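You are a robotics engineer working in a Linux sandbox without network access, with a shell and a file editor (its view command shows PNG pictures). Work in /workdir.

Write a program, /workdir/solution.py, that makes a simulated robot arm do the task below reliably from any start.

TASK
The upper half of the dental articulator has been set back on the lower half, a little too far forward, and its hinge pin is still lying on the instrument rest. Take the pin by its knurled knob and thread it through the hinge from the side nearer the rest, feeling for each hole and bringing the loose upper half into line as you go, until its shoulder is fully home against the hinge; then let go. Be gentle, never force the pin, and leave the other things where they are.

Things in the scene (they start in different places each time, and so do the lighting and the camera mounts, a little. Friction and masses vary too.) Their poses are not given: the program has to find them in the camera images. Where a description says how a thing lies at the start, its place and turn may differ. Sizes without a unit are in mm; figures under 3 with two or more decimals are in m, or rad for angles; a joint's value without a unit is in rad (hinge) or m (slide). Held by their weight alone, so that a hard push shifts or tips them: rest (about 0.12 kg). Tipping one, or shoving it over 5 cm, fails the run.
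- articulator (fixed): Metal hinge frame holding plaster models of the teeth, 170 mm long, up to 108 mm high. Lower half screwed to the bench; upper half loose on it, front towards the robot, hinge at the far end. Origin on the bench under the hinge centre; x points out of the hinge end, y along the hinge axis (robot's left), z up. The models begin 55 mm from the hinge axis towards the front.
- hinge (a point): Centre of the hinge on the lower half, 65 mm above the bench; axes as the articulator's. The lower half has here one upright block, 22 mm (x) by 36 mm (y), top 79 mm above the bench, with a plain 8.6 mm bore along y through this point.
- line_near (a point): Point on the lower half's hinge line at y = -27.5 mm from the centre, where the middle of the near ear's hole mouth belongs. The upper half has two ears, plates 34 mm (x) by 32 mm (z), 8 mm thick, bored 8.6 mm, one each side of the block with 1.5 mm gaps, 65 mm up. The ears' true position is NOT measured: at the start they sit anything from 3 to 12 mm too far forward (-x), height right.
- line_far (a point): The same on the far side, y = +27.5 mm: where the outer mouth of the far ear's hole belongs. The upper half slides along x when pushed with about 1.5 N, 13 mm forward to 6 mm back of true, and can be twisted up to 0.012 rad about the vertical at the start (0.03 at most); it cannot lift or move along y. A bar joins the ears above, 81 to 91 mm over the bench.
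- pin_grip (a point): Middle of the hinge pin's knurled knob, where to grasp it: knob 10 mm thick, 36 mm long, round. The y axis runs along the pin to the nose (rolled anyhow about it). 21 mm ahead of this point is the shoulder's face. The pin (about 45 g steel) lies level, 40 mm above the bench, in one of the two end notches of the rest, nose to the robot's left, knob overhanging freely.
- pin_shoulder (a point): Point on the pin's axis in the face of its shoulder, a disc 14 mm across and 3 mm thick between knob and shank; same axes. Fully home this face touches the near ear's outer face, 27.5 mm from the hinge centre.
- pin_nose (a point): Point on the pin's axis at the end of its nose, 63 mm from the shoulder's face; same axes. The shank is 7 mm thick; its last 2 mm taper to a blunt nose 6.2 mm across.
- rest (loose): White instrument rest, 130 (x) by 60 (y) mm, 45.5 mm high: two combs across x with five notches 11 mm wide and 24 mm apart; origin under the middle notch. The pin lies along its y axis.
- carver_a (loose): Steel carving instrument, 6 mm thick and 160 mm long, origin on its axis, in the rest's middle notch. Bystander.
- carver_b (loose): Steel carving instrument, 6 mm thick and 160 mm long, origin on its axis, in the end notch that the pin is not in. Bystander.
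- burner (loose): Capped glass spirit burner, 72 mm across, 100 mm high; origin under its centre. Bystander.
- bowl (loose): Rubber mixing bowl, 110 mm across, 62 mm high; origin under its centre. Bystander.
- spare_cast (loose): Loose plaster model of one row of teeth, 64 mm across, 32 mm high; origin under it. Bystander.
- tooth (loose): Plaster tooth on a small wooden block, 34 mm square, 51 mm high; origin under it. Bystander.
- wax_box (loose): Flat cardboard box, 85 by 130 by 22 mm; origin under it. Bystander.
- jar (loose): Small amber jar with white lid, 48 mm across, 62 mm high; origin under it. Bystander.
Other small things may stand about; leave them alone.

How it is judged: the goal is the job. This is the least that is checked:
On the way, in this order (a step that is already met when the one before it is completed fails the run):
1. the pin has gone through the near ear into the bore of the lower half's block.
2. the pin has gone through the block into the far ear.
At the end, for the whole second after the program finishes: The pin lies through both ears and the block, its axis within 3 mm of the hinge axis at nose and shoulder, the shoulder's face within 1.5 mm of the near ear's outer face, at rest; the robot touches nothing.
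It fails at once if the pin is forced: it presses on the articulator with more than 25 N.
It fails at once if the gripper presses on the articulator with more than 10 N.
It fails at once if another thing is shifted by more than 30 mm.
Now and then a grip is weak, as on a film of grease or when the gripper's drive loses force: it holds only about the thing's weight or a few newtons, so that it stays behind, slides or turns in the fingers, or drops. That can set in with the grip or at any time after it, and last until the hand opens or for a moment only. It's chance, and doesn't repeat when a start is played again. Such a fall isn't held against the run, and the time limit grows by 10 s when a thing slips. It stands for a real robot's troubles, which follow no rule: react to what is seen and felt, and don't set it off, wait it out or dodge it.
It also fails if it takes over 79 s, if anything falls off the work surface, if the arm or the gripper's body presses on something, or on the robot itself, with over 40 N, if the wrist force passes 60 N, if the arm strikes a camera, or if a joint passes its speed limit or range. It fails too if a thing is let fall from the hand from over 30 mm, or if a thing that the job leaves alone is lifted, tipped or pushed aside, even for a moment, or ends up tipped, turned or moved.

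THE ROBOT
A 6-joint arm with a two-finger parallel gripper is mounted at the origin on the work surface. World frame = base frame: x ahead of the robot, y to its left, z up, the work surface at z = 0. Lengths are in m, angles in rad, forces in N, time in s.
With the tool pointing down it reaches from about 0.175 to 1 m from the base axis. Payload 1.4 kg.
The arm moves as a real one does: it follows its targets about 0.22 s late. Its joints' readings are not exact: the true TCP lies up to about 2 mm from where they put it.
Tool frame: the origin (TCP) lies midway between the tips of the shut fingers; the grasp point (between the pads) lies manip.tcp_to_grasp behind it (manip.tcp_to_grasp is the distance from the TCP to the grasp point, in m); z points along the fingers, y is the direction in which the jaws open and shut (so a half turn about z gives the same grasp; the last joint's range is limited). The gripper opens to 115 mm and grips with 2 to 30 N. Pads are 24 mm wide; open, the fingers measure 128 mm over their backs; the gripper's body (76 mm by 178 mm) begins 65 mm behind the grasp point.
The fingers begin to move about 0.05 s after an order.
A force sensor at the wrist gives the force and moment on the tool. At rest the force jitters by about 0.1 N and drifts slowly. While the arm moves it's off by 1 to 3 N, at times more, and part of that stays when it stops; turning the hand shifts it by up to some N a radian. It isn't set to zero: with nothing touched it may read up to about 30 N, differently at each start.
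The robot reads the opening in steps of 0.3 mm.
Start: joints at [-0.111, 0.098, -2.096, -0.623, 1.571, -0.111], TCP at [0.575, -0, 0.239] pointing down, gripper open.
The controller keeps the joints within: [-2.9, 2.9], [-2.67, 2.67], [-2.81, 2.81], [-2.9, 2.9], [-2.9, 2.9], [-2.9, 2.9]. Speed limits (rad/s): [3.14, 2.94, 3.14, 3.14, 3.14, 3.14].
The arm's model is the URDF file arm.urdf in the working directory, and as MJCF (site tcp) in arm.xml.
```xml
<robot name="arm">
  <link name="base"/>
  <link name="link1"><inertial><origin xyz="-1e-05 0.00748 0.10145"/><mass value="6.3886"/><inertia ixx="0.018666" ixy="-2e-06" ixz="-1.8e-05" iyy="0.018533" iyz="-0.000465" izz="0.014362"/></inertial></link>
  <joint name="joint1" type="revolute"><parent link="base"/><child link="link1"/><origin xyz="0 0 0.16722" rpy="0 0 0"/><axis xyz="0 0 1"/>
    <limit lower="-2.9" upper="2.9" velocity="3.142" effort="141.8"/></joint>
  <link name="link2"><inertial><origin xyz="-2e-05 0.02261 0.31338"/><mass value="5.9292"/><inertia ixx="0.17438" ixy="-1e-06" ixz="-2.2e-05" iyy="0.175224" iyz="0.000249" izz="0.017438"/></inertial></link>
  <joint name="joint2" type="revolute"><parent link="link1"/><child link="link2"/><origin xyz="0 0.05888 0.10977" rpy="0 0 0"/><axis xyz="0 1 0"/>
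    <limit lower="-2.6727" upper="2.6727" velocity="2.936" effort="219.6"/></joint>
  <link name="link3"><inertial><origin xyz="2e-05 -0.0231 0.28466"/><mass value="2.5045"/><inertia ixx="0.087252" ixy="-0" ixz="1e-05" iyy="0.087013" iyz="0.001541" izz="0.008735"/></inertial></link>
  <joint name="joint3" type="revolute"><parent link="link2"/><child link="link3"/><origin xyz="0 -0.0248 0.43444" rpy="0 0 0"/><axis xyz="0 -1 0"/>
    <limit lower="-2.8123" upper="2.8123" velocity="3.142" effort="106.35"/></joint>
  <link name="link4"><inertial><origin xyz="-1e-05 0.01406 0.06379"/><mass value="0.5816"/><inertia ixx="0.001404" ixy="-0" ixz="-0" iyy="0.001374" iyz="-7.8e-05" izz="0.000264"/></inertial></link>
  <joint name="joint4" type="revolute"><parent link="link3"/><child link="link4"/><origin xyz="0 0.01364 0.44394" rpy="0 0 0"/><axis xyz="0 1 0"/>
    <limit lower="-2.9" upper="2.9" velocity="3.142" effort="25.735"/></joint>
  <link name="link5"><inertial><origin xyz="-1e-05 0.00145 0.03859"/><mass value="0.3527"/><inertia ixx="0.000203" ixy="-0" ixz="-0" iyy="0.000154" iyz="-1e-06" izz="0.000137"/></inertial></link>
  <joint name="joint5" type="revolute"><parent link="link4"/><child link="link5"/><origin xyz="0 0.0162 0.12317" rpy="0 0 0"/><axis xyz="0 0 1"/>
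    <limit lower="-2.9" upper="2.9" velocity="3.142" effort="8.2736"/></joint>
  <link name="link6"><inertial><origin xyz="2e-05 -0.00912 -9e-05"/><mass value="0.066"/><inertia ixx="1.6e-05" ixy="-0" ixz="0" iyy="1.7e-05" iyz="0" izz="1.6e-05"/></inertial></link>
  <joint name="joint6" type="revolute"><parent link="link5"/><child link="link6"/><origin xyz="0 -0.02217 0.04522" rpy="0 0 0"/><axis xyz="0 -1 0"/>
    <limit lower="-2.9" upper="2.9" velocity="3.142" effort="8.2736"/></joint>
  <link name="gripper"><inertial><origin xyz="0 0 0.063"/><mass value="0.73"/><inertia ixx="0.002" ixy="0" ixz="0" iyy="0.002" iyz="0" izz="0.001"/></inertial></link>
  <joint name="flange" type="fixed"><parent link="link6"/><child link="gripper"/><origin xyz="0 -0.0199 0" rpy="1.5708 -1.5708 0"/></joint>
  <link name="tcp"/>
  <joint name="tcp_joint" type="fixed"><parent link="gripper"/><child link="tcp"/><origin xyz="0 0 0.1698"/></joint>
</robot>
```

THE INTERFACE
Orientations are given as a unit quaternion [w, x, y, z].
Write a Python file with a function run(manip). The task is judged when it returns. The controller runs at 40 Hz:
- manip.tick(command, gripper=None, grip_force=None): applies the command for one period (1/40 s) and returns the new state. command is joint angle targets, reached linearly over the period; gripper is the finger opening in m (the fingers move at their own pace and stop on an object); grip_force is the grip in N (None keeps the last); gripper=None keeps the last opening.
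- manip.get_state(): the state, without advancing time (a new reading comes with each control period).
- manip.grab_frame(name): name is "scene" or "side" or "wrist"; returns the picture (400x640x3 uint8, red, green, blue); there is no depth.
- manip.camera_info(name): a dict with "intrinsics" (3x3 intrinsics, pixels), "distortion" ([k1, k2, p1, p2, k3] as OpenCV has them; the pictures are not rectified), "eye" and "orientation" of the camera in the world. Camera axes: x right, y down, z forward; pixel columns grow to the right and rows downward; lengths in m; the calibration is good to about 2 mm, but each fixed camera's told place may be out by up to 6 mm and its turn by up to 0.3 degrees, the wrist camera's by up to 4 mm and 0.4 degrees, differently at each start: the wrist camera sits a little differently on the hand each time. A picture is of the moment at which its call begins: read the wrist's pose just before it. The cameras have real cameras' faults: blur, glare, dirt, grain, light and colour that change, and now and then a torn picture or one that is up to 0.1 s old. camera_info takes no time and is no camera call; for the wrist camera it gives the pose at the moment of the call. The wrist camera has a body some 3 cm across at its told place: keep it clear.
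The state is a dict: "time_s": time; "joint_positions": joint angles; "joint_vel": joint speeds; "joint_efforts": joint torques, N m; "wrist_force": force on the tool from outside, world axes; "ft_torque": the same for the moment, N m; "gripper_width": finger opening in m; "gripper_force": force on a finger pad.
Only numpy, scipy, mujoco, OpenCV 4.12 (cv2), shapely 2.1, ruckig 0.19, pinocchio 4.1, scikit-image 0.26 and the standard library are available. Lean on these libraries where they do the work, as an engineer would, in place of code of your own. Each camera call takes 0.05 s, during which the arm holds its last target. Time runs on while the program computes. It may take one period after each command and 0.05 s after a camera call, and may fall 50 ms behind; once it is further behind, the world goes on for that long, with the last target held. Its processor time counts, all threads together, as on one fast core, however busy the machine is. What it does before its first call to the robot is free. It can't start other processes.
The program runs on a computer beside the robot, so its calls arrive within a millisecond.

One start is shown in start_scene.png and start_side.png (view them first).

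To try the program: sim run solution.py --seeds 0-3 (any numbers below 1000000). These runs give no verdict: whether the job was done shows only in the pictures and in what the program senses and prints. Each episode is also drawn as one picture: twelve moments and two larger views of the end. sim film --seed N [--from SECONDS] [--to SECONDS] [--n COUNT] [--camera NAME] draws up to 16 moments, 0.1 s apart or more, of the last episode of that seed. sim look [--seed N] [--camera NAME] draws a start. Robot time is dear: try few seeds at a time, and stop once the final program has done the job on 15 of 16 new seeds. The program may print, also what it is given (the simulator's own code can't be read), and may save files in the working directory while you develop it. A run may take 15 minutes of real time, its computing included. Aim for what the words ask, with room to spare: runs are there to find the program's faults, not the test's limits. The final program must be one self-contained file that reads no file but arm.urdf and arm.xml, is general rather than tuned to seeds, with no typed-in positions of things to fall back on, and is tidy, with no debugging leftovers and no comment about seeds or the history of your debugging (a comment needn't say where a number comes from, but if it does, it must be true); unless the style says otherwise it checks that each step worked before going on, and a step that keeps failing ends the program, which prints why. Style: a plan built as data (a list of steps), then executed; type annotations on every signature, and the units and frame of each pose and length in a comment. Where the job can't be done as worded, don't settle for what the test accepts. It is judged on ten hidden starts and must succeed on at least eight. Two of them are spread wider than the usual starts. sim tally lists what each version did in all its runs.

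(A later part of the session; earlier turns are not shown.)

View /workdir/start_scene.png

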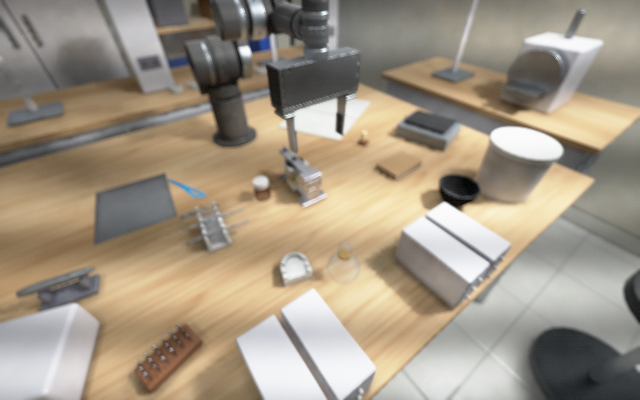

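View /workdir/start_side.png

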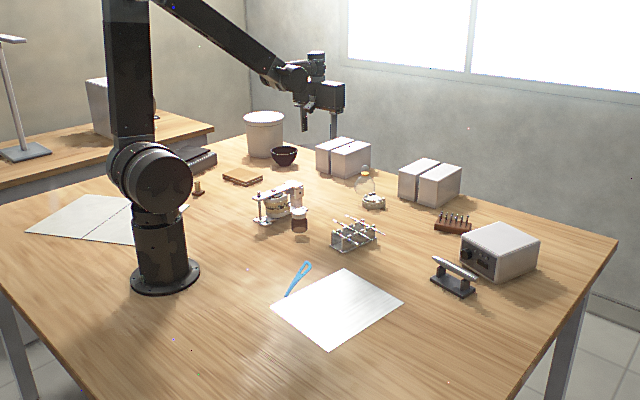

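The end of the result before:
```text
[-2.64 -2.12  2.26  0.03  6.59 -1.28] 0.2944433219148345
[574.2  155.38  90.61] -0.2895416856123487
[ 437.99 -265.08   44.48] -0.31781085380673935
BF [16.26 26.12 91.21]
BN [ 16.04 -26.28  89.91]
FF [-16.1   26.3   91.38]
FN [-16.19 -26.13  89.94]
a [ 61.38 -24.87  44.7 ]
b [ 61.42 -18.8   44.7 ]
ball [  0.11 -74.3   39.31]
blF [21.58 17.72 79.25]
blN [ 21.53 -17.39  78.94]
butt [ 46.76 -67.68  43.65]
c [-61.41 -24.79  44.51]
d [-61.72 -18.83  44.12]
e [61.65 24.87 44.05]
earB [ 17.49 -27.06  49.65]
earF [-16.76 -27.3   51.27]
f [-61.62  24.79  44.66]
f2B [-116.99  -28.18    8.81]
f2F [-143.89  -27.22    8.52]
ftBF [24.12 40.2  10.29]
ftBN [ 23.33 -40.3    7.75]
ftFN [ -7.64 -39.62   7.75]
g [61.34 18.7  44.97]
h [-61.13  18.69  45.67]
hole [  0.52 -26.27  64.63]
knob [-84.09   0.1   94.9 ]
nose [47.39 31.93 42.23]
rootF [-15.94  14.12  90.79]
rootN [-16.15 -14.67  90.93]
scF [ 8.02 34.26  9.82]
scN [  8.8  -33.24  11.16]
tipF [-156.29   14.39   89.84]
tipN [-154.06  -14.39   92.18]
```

```bash
cd /workdir; for s in 13 14 15 16 17 18 19 20 21 22 23 24; do sim look --seed $s --camera wrist >/dev/null; done; ls pics
python - <<'E'
import pickle,cv2,numpy as np
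S,L=pickle.load(open('data/p1.pkl','rb'))
ims=[S[4]['im'],S[13]['im']]+[cv2.imread(f'pics/look_{i}.png')[:,:,::-1] for i in (3,7,8,9)]
out=[]
for im in ims:
    f=im.astype(np.float32); g=cv2.GaussianBlur(f,(0,0),1)
    k=np.median((g[:280,:,2]+1)/(g[:280,:,0]+1)); l=np.median(f[:280].mean(2))
    G=(f[...,2]-k*f[...,0])/l; H=((g[...,2]+4)/(g[...,0]+4)/k); print(k,l)
    out.append(np.hstack([im[:,:,::-1],cv2.cvtColor(np.clip(G*250+60,0,255).astype(np.uint8),8),cv2.cvtColor(np.clip(np.log(H)*300+60,0,255).astype(np.uint8),8)])[:330])
cv2.imwrite('pics/m.png',np.vstack(out))
E
```

View /workdir/pics/m.png

```text
film_2_0.png
look_1.png
look_10.png
look_11.png
look_12.png
look_13.png
look_14.png
look_15.png
look_16.png
look_17.png
look_18.png
look_19.png
look_2.png
look_20.png
look_21.png
look_22.png
look_23.png
look_24.png
look_25.png
look_26.png
look_3.png
look_4.png
look_5.png
look_6.png
look_7.png
look_8.png
look_9.png
m.png
m2.png
0.6262603 145.66667
0.54353756 143.66667
0.56920004 55.666668
0.53813887 59.333332
0.661427 86.666664
0.67749965 75.333336
```

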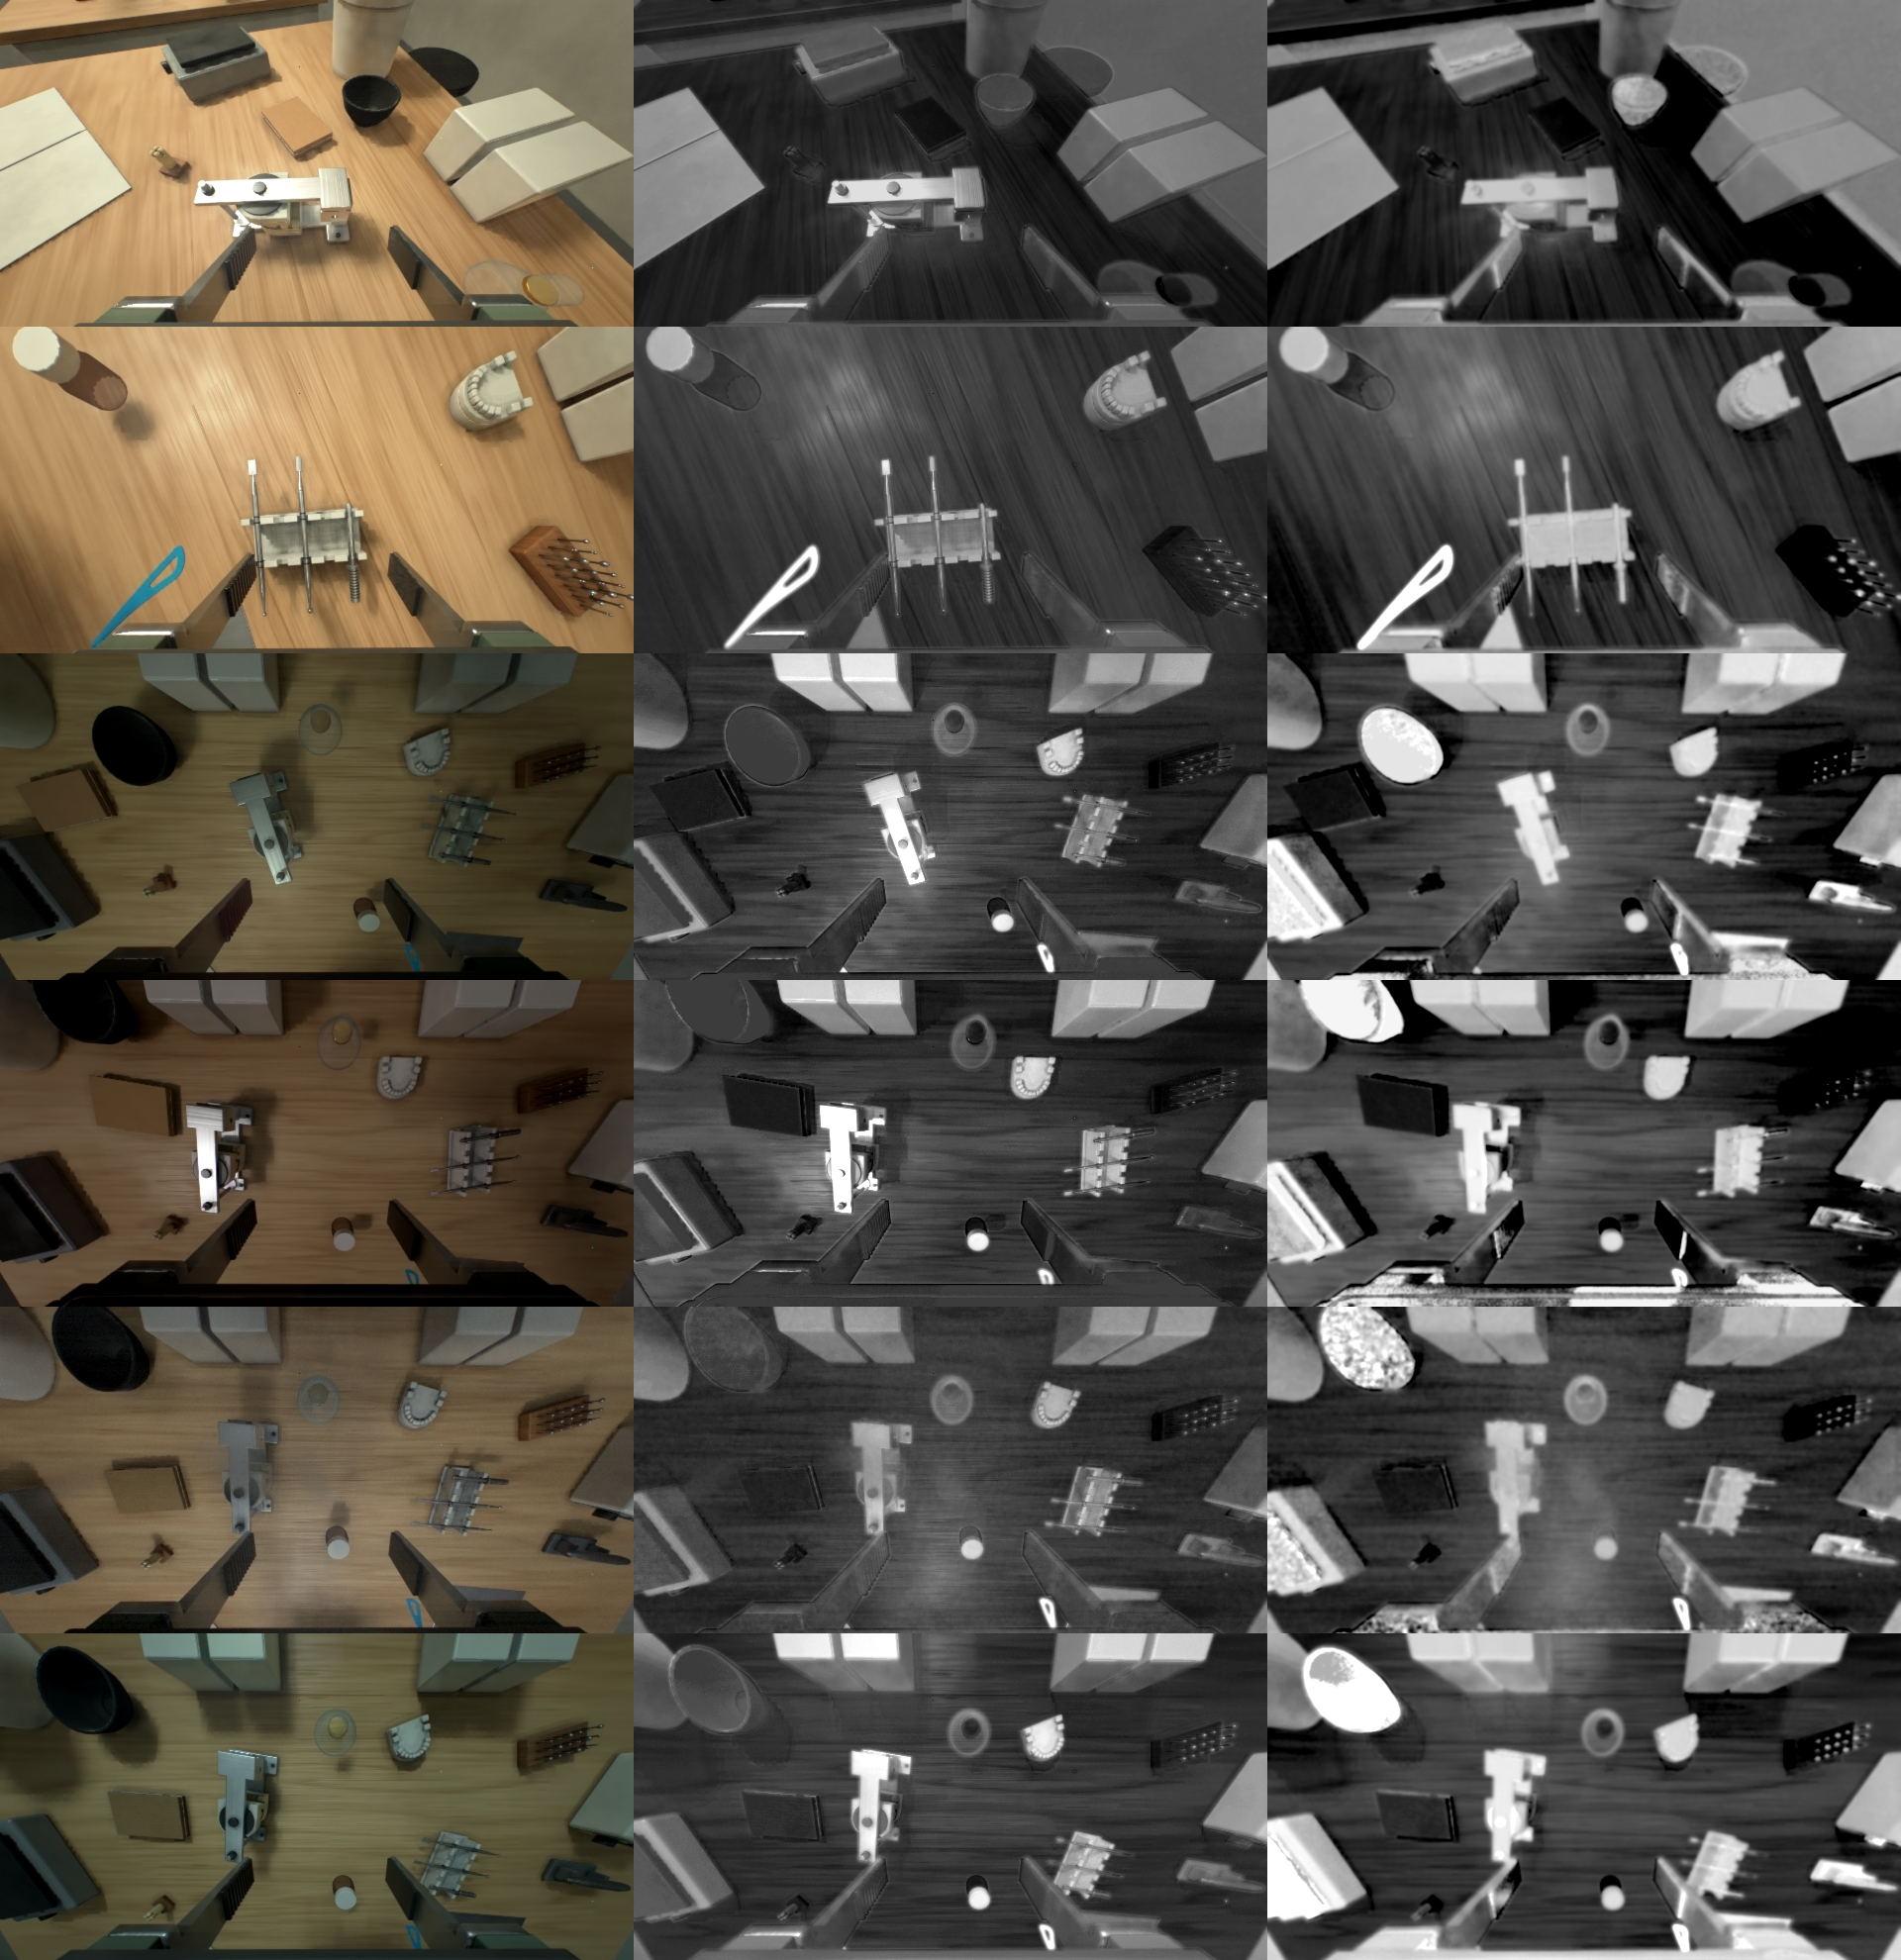

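```bash
cd /workdir; cat > dev/a_head.py <<'E'
"""Thread the hinge pin through a dental articulator.

The wrist camera finds the articulator, the rest and the pin by fitting their outlines to its
pictures; the wrist force sensor then feels for the near ear's hole, the block's bore and the far
ear's hole in turn. The job is the list PLAN at the end of the file.

Conventions: lengths in m (or mm, where multiplied by MM), angles in rad, forces in N, times in s.
A pose is a 4x4 matrix, in the world frame unless its comment names another.
"""
from __future__ import annotations

from dataclasses import dataclass, field
from typing import Any, Callable, Iterable, Sequence

import cv2
import mujoco
import numpy as np
from scipy.spatial.transform import Rotation

Array = np.ndarray
MM = 1e-3
cv2.setNumThreads(1)


# ---------------------------------------------------------------- poses

def pose(position: Sequence[float] = (0, 0, 0), turn: Sequence[float] = (0, 0, 0)) -> Array:
    """Pose from a position (m) and a rotation vector (rad), both in the parent frame."""
    out = np.eye(4)
    out[:3, :3] = cv2.Rodrigues(np.asarray(turn, float))[0]
    out[:3, 3] = position
    return out


def twist_of(frame: Array) -> Array:
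    """Position (m) and rotation vector (rad) of a pose, in its parent frame."""
    return np.r_[frame[:3, 3], Rotation.from_matrix(frame[:3, :3]).as_rotvec()]


def inverse(frame: Array) -> Array:
    out = np.eye(4)
    out[:3, :3] = frame[:3, :3].T
    out[:3, 3] = -frame[:3, :3].T @ frame[:3, 3]
    return out


def apply(frame: Array, points: Array) -> Array:
    """Points (m) given in a frame, in that frame's parent."""
    return np.asarray(points) @ frame[:3, :3].T + frame[:3, 3]


def heading(frame: Array) -> float:
    """Turn of a frame about the world's vertical (rad), taken from its y axis."""
    return float(np.arctan2(-frame[0, 1], frame[1, 1]))


def hand_turn(yaw: float, tilt: float) -> Array:
    """Hand pointing down with its camera side towards yaw, fingers swung that way by tilt (rad)."""
    return pose(turn=(0, 0, yaw)) @ np.diag([1.0, -1, -1, 1]) @ pose(turn=(0, tilt, 0))

E
cat > dev/b_shapes.py <<'E'

# ---------------------------------------------------------------- shapes

PIECE = 6 * MM  # m, length of the pieces into which edges are cut


def edge(start: Sequence[float], end: Sequence[float], radius: float = 0.0) -> Array:
    """Pieces of a straight edge, or of a rod's two sides if it has a radius (mm, body frame).

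    A piece is a row (m, body frame): its middle, half its run, and its sideways offset."""
    a, b = np.array(start) * MM, np.array(end) * MM
    count = max(1, round(float(np.linalg.norm(b - a)) / PIECE))
    step = (b - a) / count
    sides = (radius * MM, -radius * MM) if radius else (0.0,)
    return np.array([[*(a + (i + 0.5) * step), *(step / 2), side]
                     for side in sides for i in range(count)])


def chain(corners: Sequence[Sequence[float]], z: float) -> Array:
    """Pieces of a level run of edges through corners (x, y) at height z (mm, body frame)."""
    return np.vstack([edge((*a, z), (*b, z)) for a, b in zip(corners, corners[1:])])


def ring(centre: Sequence[float], radius: float, axes: tuple[int, int], count: int = 8) -> Array:
    """Pieces of a circle in the plane of two of the body's axes (mm, body frame)."""
    angles = np.arange(count) * 2 * np.pi / count
    rows = np.zeros((count, 7))
    rows[:, :3] = centre
    rows[:, axes] += radius * np.c_[np.cos(angles), np.sin(angles)]
    rows[:, [3 + axes[0], 3 + axes[1]]] = 0.25 * radius * np.c_[-np.sin(angles), np.cos(angles)]
    return rows * MM


def boxes(*spans: Sequence[float]) -> Array:
    """Boxes (x0, x1, y0, y1, z0, z1 in mm, body frame) as an array [box, axis, low or high] in m."""
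    return np.array(spans, float).reshape(-1, 3, 2) * MM


@dataclass(frozen=True)
class Shape:
    """What the camera sees of a thing; all in m, in the thing's own frame."""
    pieces: Array  # edges, for the exact fit
    solids: Array  # boxes that hide what lies behind them


# Upper half; origin on the bench under the middle of the line through the ears' holes.
T_PLATE = [(16.2, -26.4), (16.2, 26.4), (-16.2, 26.4), (-16.2, 14.3), (-155.3, 14.3),
           (-155.3, -14.3), (-16.2, -14.3), (-16.2, -26.4), (16.2, -26.4)]  # mm, its top face
UPPER = Shape(
    np.vstack([chain(T_PLATE, 91), ring((0, -27.5, 65), 4.3, (0, 2))]),
    boxes((-17, 17, -27, 27, 49, 90), (-156, -17, -15, 15, 82, 90), (-120, -53, -33, 33, 10, 82),
          (-92, -76, -8, 8, 91, 98), (-150, -136, -7, 7, 91, 108)))
# Lower half; origin on the bench under the hinge centre.
LOWER = Shape(
    np.vstack([chain([(-18, -22), (-18, -40), (14, -40), (14, 40), (-18, 40), (-18, 22)], 9),
               ring((-2, -34, 10), 3.5, (0, 1)), ring((-2, 34, 10), 3.5, (0, 1)),
               edge((11, -17, 79), (11, 17, 79)),
               chain([(-127.5, -28), (-154.5, -28), (-154.5, 28), (-127.5, 28)], 9)]),
    boxes((-10.5, 10.5, -18, 18, 10, 78)))
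# Rest: the tops of its combs' teeth (mm along x, from and to).
TEETH = [(-61.5, -53.5), (-42.5, -29.5), (-18.5, -5.5), (5.5, 18.5), (29.5, 42.5), (53.5, 61.5)]
REST = Shape(
    np.vstack([chain([(a, y - 3), (b, y - 3), (b, y + 3), (a, y + 3), (a, y - 3)], 45.5)
               for a, b in TEETH for y in (-22, 22)]),
    boxes())
# Pin; origin in the middle of the knob, y towards the nose.
SHOULDER, NOSE = 21 * MM, 84 * MM  # m along the pin's y
PIN = Shape(
    np.vstack([edge((0, -17, 0), (0, 17, 0), 5), edge((0, 18.5, 0), (0, 20.5, 0), 7),
               edge((0, 23, 0), (0, 81, 0), 3.5),
               edge((-2, 84, 0), (0, 84, 0)), edge((0, 84, 0), (2, 84, 0)),
               edge((-3, -18, 0), (0, -18, 0)), edge((0, -18, 0), (3, -18, 0))]),
    boxes())


def hand_solids(opening: float) -> Array:
    """Boxes round the gripper's body and fingers (m, tool frame) at a finger opening (m)."""
    gap = opening / 2 / MM
    return boxes((-42, 42, -95, 95, -170, -73),
                 (-15, 15, gap - 1.5, gap + 10, -80, 2), (-15, 15, -gap - 10, 1.5 - gap, -80, 2),
                 (-20, 20, gap - 2, gap + 32, -80, -58), (-20, 20, -gap - 32, 2 - gap, -80, -58))


def hidden(eye: Array, points: Array, solids: Array) -> Array:
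    """Which points a box hides from the eye (m, all in one frame)."""
    rays = (points - eye)[:, None, :, None]
    reach = (solids - eye[:, None]) / np.where(np.abs(rays) < 1e-9, 1e-9, rays)
    enter, leave = reach.min(3).max(2), reach.max(3).min(2)
    return ((enter < leave) & (enter < 0.999) & (leave > 0)).any(1)

E
cat > dev/c_vision.py <<'E'

# ---------------------------------------------------------------- pictures

@dataclass
class View:
    """One picture from the wrist camera."""
    layers: Array      # brightness and blue excess, relative to the bench's brightness
    grey: Array        # 0 where the picture has the bench's colour, 1 where it is neutral
    intrinsics: Array  # pixels
    camera: Array      # the camera's told pose
    hand: Array        # the tool's pose
    opening: float     # m between the fingers

    def pixels(self, points: Array) -> Array:
        """Where points (m, camera frame) lie in the picture."""
        scaled = points[..., :2] / np.maximum(points[..., 2:], 0.01)
        return scaled * np.diag(self.intrinsics)[:2] + self.intrinsics[:2, 2]

    def shows(self, points: Array, mount: Array) -> Array:
        """Which points (m, world) are in the picture and not behind the hand."""
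        camera = self.camera @ mount
        at = self.pixels(apply(inverse(camera), points))
        inside = ((at > 6) & (at < np.array(self.grey.shape[::-1]) - 7)).all(1)
        to_hand = inverse(self.hand)
        return inside & ~hidden(apply(to_hand, camera[:3, 3]), apply(to_hand, points),
                                hand_solids(self.opening))


def make_view(image: Array, info: dict[str, Any], hand: Array, opening: float) -> View:
    """View from a picture, its camera_info, the tool's pose and the finger opening (m)."""
    intrinsics = np.asarray(info["intrinsics"], float)
    if np.any(info["distortion"]):
        image = cv2.undistort(image, intrinsics, np.asarray(info["distortion"], float))
    colour = cv2.GaussianBlur(image.astype(np.float32), (0, 0), 0.6)
    red, green, blue = cv2.split(colour)
    bright = (red + green + blue) / 3
    bench = np.s_[:280:4, ::4]  # the hand fills the rows below
    ratio = (blue + 4) / (red + 4)
    wood = float(np.percentile(ratio[bench], 35))
    layers = cv2.merge([bright, 2 * (blue - wood * red)]) / max(float(np.median(bright[bench])), 10)
    grey = np.clip(np.log(ratio / wood) / 0.45, 0, 1)
    turn = Rotation.from_quat(info["orientation"], scalar_first=True).as_rotvec()
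    return View(layers, grey, intrinsics, pose(info["eye"], turn), hand, opening)


def sample(image: Array, at: Array) -> Array:
    """A picture's values at a two-dimensional array of pixel positions."""
    return cv2.remap(image, at.astype(np.float32), None, cv2.INTER_LINEAR,
                     borderMode=cv2.BORDER_REPLICATE)


# ---------------------------------------------------------------- rough search

@dataclass(frozen=True)
class Stencil:
    """A thing seen from straight above; boxes and edges in m, in the thing's own frame."""
    height: float  # m above the bench of the plane it is drawn in
    pieces: Array
    grey: Array    # boxes that are neutral in colour
    wood: Array    # boxes in which the bench shows


UPPER_STENCIL = Stencil(
    91 * MM, np.vstack([chain(T_PLATE, 91), ring((-84, 0, 91), 8, (0, 1))]),
    boxes((-15, 15, -25, 25, 0, 0), (-153, -15, -12, 12, 0, 0)),
    boxes((-170, 35, 42, 54, 0, 0), (-170, 35, -54, -42, 0, 0), (32, 44, -42, 42, 0, 0),
          (-176, -164, -42, 42, 0, 0)))
REST_STENCIL = Stencil(
    42 * MM,
    np.vstack([edge((-61, y, 0), (61, y, 0), 3) for y in (-22, 22)]
              + [edge((0, -72, 0), (0, 78, 0), 2.5)]
              + [edge((x, -66, 0), (x, 32, 0), 3) for x in (-48, 48)]),
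    boxes((-58, 58, -23, 23, 0, 0)),
    boxes(*[(x - 14, x + 14, y - 16, y + 16, 0, 0) for x in (-24, 24) for y in (-58, 58)],
          (-88, -74, -40, 40, 0, 0), (74, 88, -40, 40, 0, 0)))
PIN_STENCIL = Stencil(
    6 * MM, PIN.pieces,
    boxes((-4, 4, -17, 20, 0, 0), (-2.5, 2.5, 20, 83, 0, 0)),
    boxes((-15, -8, -18, 84, 0, 0), (8, 15, -18, 84, 0, 0), (-7, 7, 88, 104, 0, 0),
          (-7, 7, -38, -22, 0, 0)))


def plan_view(views: Sequence[View], mount: Array, grid: Array) -> Array:
    """Mean over views of edge direction (two layers) and greyness at a level grid (m, world)."""
    total, seen = np.zeros((*grid.shape[:2], 3), np.float32), np.zeros(grid.shape[:2], np.float32)
    for view in views:
        at = view.pixels(apply(inverse(view.camera @ mount), grid))
        thin = grid[::4, ::4]
        shown = view.shows(thin.reshape(-1, 3), mount).reshape(thin.shape[:2])
        shown = cv2.resize(shown.astype(np.float32), grid.shape[1::-1])
        layers = sample(view.layers, at)
        dx, dy = (cv2.Sobel(layers, cv2.CV_32F, *order) / 8 for order in ((1, 0), (0, 1)))
        energy = (dx * dx + dy * dy).sum(2) + 0.05 ** 2
        total += shown[..., None] * np.dstack([(dx * dx - dy * dy).sum(2) / energy,
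                                               (2 * dx * dy).sum(2) / energy, sample(view.grey, at)])
        seen += shown
    return cv2.GaussianBlur(total / np.maximum(seen, 1)[..., None], (0, 0), 0.7)


def draw_stencil(stencil: Stencil, yaw: float, cell: float, reach: int) -> Array:
    """The stencil turned by yaw (rad) as weights for plan_view's layers, on cells of cell m."""
    turn = pose(turn=(0, 0, yaw))[:2, :2]
    out = np.zeros((2 * reach + 1, 2 * reach + 1, 3), np.float32)
    run = stencil.pieces[:, 3:5] @ turn.T
    normal = np.c_[-run[:, 1], run[:, 0]] / np.linalg.norm(run, axis=1, keepdims=True)
    middle = stencil.pieces[:, :2] @ turn.T + stencil.pieces[:, 6:] * normal
    direction = np.c_[normal[:, 0] ** 2 - normal[:, 1] ** 2, 2 * normal.prod(1)]
    for share in (-0.67, 0, 0.67):
        column, row = (np.rint((middle + share * run) / cell).astype(int) + reach).T
        np.add.at(out[..., :2], (row, column), direction / (3 * len(run)))
    for solids, sign in ((stencil.grey, 0.5), (stencil.wood, -0.5)):
        area = np.zeros(out.shape[:2], np.uint8)
        for (x0, x1), (y0, y1), _ in solids:
            corners = np.array([(x0, y0), (x1, y0), (x1, y1), (x0, y1)]) @ turn.T / cell + reach
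            cv2.fillConvexPoly(area, np.rint(corners).astype(np.int32), 1)
        out[..., 2] += sign * area / area.sum()
    return out


def search(views: Sequence[View], mount: Array, stencil: Stencil, low: Sequence[float],
           high: Sequence[float], yaws: Iterable[float], cell: float) -> tuple[Array, float]:
    """Best pose on the bench for a stencil between corners low and high (m, world), and its score."""
    xs, ys = (np.arange(a, b, cell) for a, b in zip(low, high))
    grid = np.dstack([*np.meshgrid(xs, ys), np.full((len(ys), len(xs)), stencil.height)])
    layers = cv2.split(plan_view(views, mount, grid))
    reach = int(np.linalg.norm(np.abs(stencil.wood).max(2), axis=1).max() / cell) + 2
    best = (np.eye(4), -np.inf)
    for yaw in yaws:
        weights = draw_stencil(stencil, yaw, cell, reach)
        x, y, width, height = cv2.boundingRect(weights.any(2).astype(np.uint8))
        weights = cv2.split(weights[y:y + height, x:x + width])
        score = sum(cv2.filter2D(layer, -1, kernel, anchor=(reach - x, reach - y),
                                 borderType=cv2.BORDER_CONSTANT)
                    for layer, kernel in zip(layers, weights))
        _, top, _, (column, row) = cv2.minMaxLoc(score)
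        if top > best[1]:
            best = (pose((xs[column], ys[row], 0), (0, 0, yaw)), top)
    return best

E
cat dev/a_head.py dev/b_shapes.py dev/c_vision.py > dev/lib.py
cat > dev/t1.py <<'E'
import sys,pickle,time; sys.path.insert(0,'dev')
from lib import *
S,L=pickle.load(open('data/p1.pkl','rb')); s=S[0]
H=np.eye(4);H[:3,3],H[:3,:3]=s['tcp']
out=[]
for i in range(3,27):
    im=cv2.imread(f'pics/look_{i}.png'); v=make_view(im[:,:,::-1],s['c'],H,.115); t=time.process_time()
    r=[]
    for st,sh in((UPPER_STENCIL,UPPER),(REST_STENCIL,REST)):
        P,sc=search([v],np.eye(4),st,(.2,-.55),(.85,.45),np.arange(-.9,.91,.06),.003); r.append((P[:2,3].round(3),round(heading(P),2),round(sc,2)))
        for u in v.pixels(apply(inverse(v.camera)@P,sh.pieces[:,:3])): cv2.circle(im,tuple(np.rint(u).astype(int)),0,(0,0,255),-1)
    print(i-2,r,round(time.process_time()-t,2)); out.append(im[90:330,150:550])
cv2.imwrite('pics/m.png',np.vstack([np.hstack(out[i:i+4]) for i in range(0,24,4)]))
E
python dev/t1.py
```

View /workdir/pics/m.png

```text
1 [(array([0.656, 0.104]), 0.24, 1.07), (array([ 0.578, -0.268]), -0.18, 0.69)] 0.66
2 [(array([ 0.578, -0.007]), -0.24, 0.62), (array([ 0.545, -0.157]), -0.18, 0.68)] 0.7
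3 [(array([0.605, 0.095]), 0.06, 0.77), (array([ 0.536, -0.256]), -0.06, 0.55)] 0.68
4 [(array([0.605, 0.107]), -0.24, 0.71), (array([ 0.533, -0.187]), -0.18, 0.74)] 0.66
5 [(array([0.653, 0.173]), -0.12, 1.06), (array([ 0.569, -0.259]), 0.12, 0.73)] 0.63
6 [(array([0.665, 0.119]), -0.12, 0.98), (array([ 0.545, -0.268]), -0.12, 0.71)] 0.64
7 [(array([0.659, 0.125]), -0.18, 1.06), (array([ 0.602, -0.499]), -0.24, 0.52)] 0.65
8 [(array([0.59 , 0.062]), 0.18, 0.73), (array([ 0.56 , -0.217]), -0.18, 0.83)] 0.67
9 [(array([0.647, 0.038]), 0.18, 1.02), (array([ 0.584, -0.175]), 0.6, 0.76)] 0.67
10 [(array([0.659, 0.122]), -0.24, 1.14), (array([ 0.572, -0.187]), 0.6, 0.79)] 0.68
11 [(array([ 0.791, -0.277]), -0.9, 0.48), (array([ 0.749, -0.19 ]), 0.24, 0.4)] 0.63
12 [(array([0.668, 0.059]), -0.18, 1.15), (array([0.611, 0.074]), -0.3, 0.55)] 0.66
13 [(array([0.629, 0.131]), -0.12, 0.85), (array([ 0.764, -0.172]), -0.06, 0.54)] 0.67
14 [(array([0.68, 0.02]), 0.18, 1.1), (array([0.623, 0.008]), 0.18, 0.52)] 0.67
15 [(array([0.578, 0.239]), -0.3, 0.55), (array([ 0.53 , -0.322]), 0.18, 0.81)] 0.68
16 [(array([0.659, 0.107]), -0.12, 1.03), (array([ 0.764, -0.163]), -0.18, 0.49)] 0.66
17 [(array([0.647, 0.092]), 0.18, 0.97), (array([ 0.566, -0.229]), -0.12, 0.67)] 0.66
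18 [(array([0.623, 0.17 ]), -0.24, 0.84), (array([ 0.518, -0.292]), -0.24, 0.61)] 0.65
19 [(array([0.674, 0.164]), -0.3, 1.09), (array([0.572, 0.227]), -0.18, 0.52)] 0.67
20 [(array([ 0.575, -0.001]), -0.0, 0.63), (array([ 0.533, -0.01 ]), -0.06, 0.51)] 0.67
21 [(array([0.638, 0.179]), -0.24, 0.93), (array([ 0.602, -0.502]), -0.3, 0.54)] 0.66
22 [(array([ 0.716, -0.454]), -0.3, 0.44), (array([ 0.533, -0.103]), 0.72, 0.59)] 0.62
23 [(array([0.608, 0.449]), 0.18, 0.45), (array([ 0.77 , -0.166]), -0.18, 0.48)] 0.62
24 [(array([ 0.719, -0.448]), -0.3, 0.41), (array([ 0.605, -0.49 ]), -0.3, 0.46)] 0.64
```

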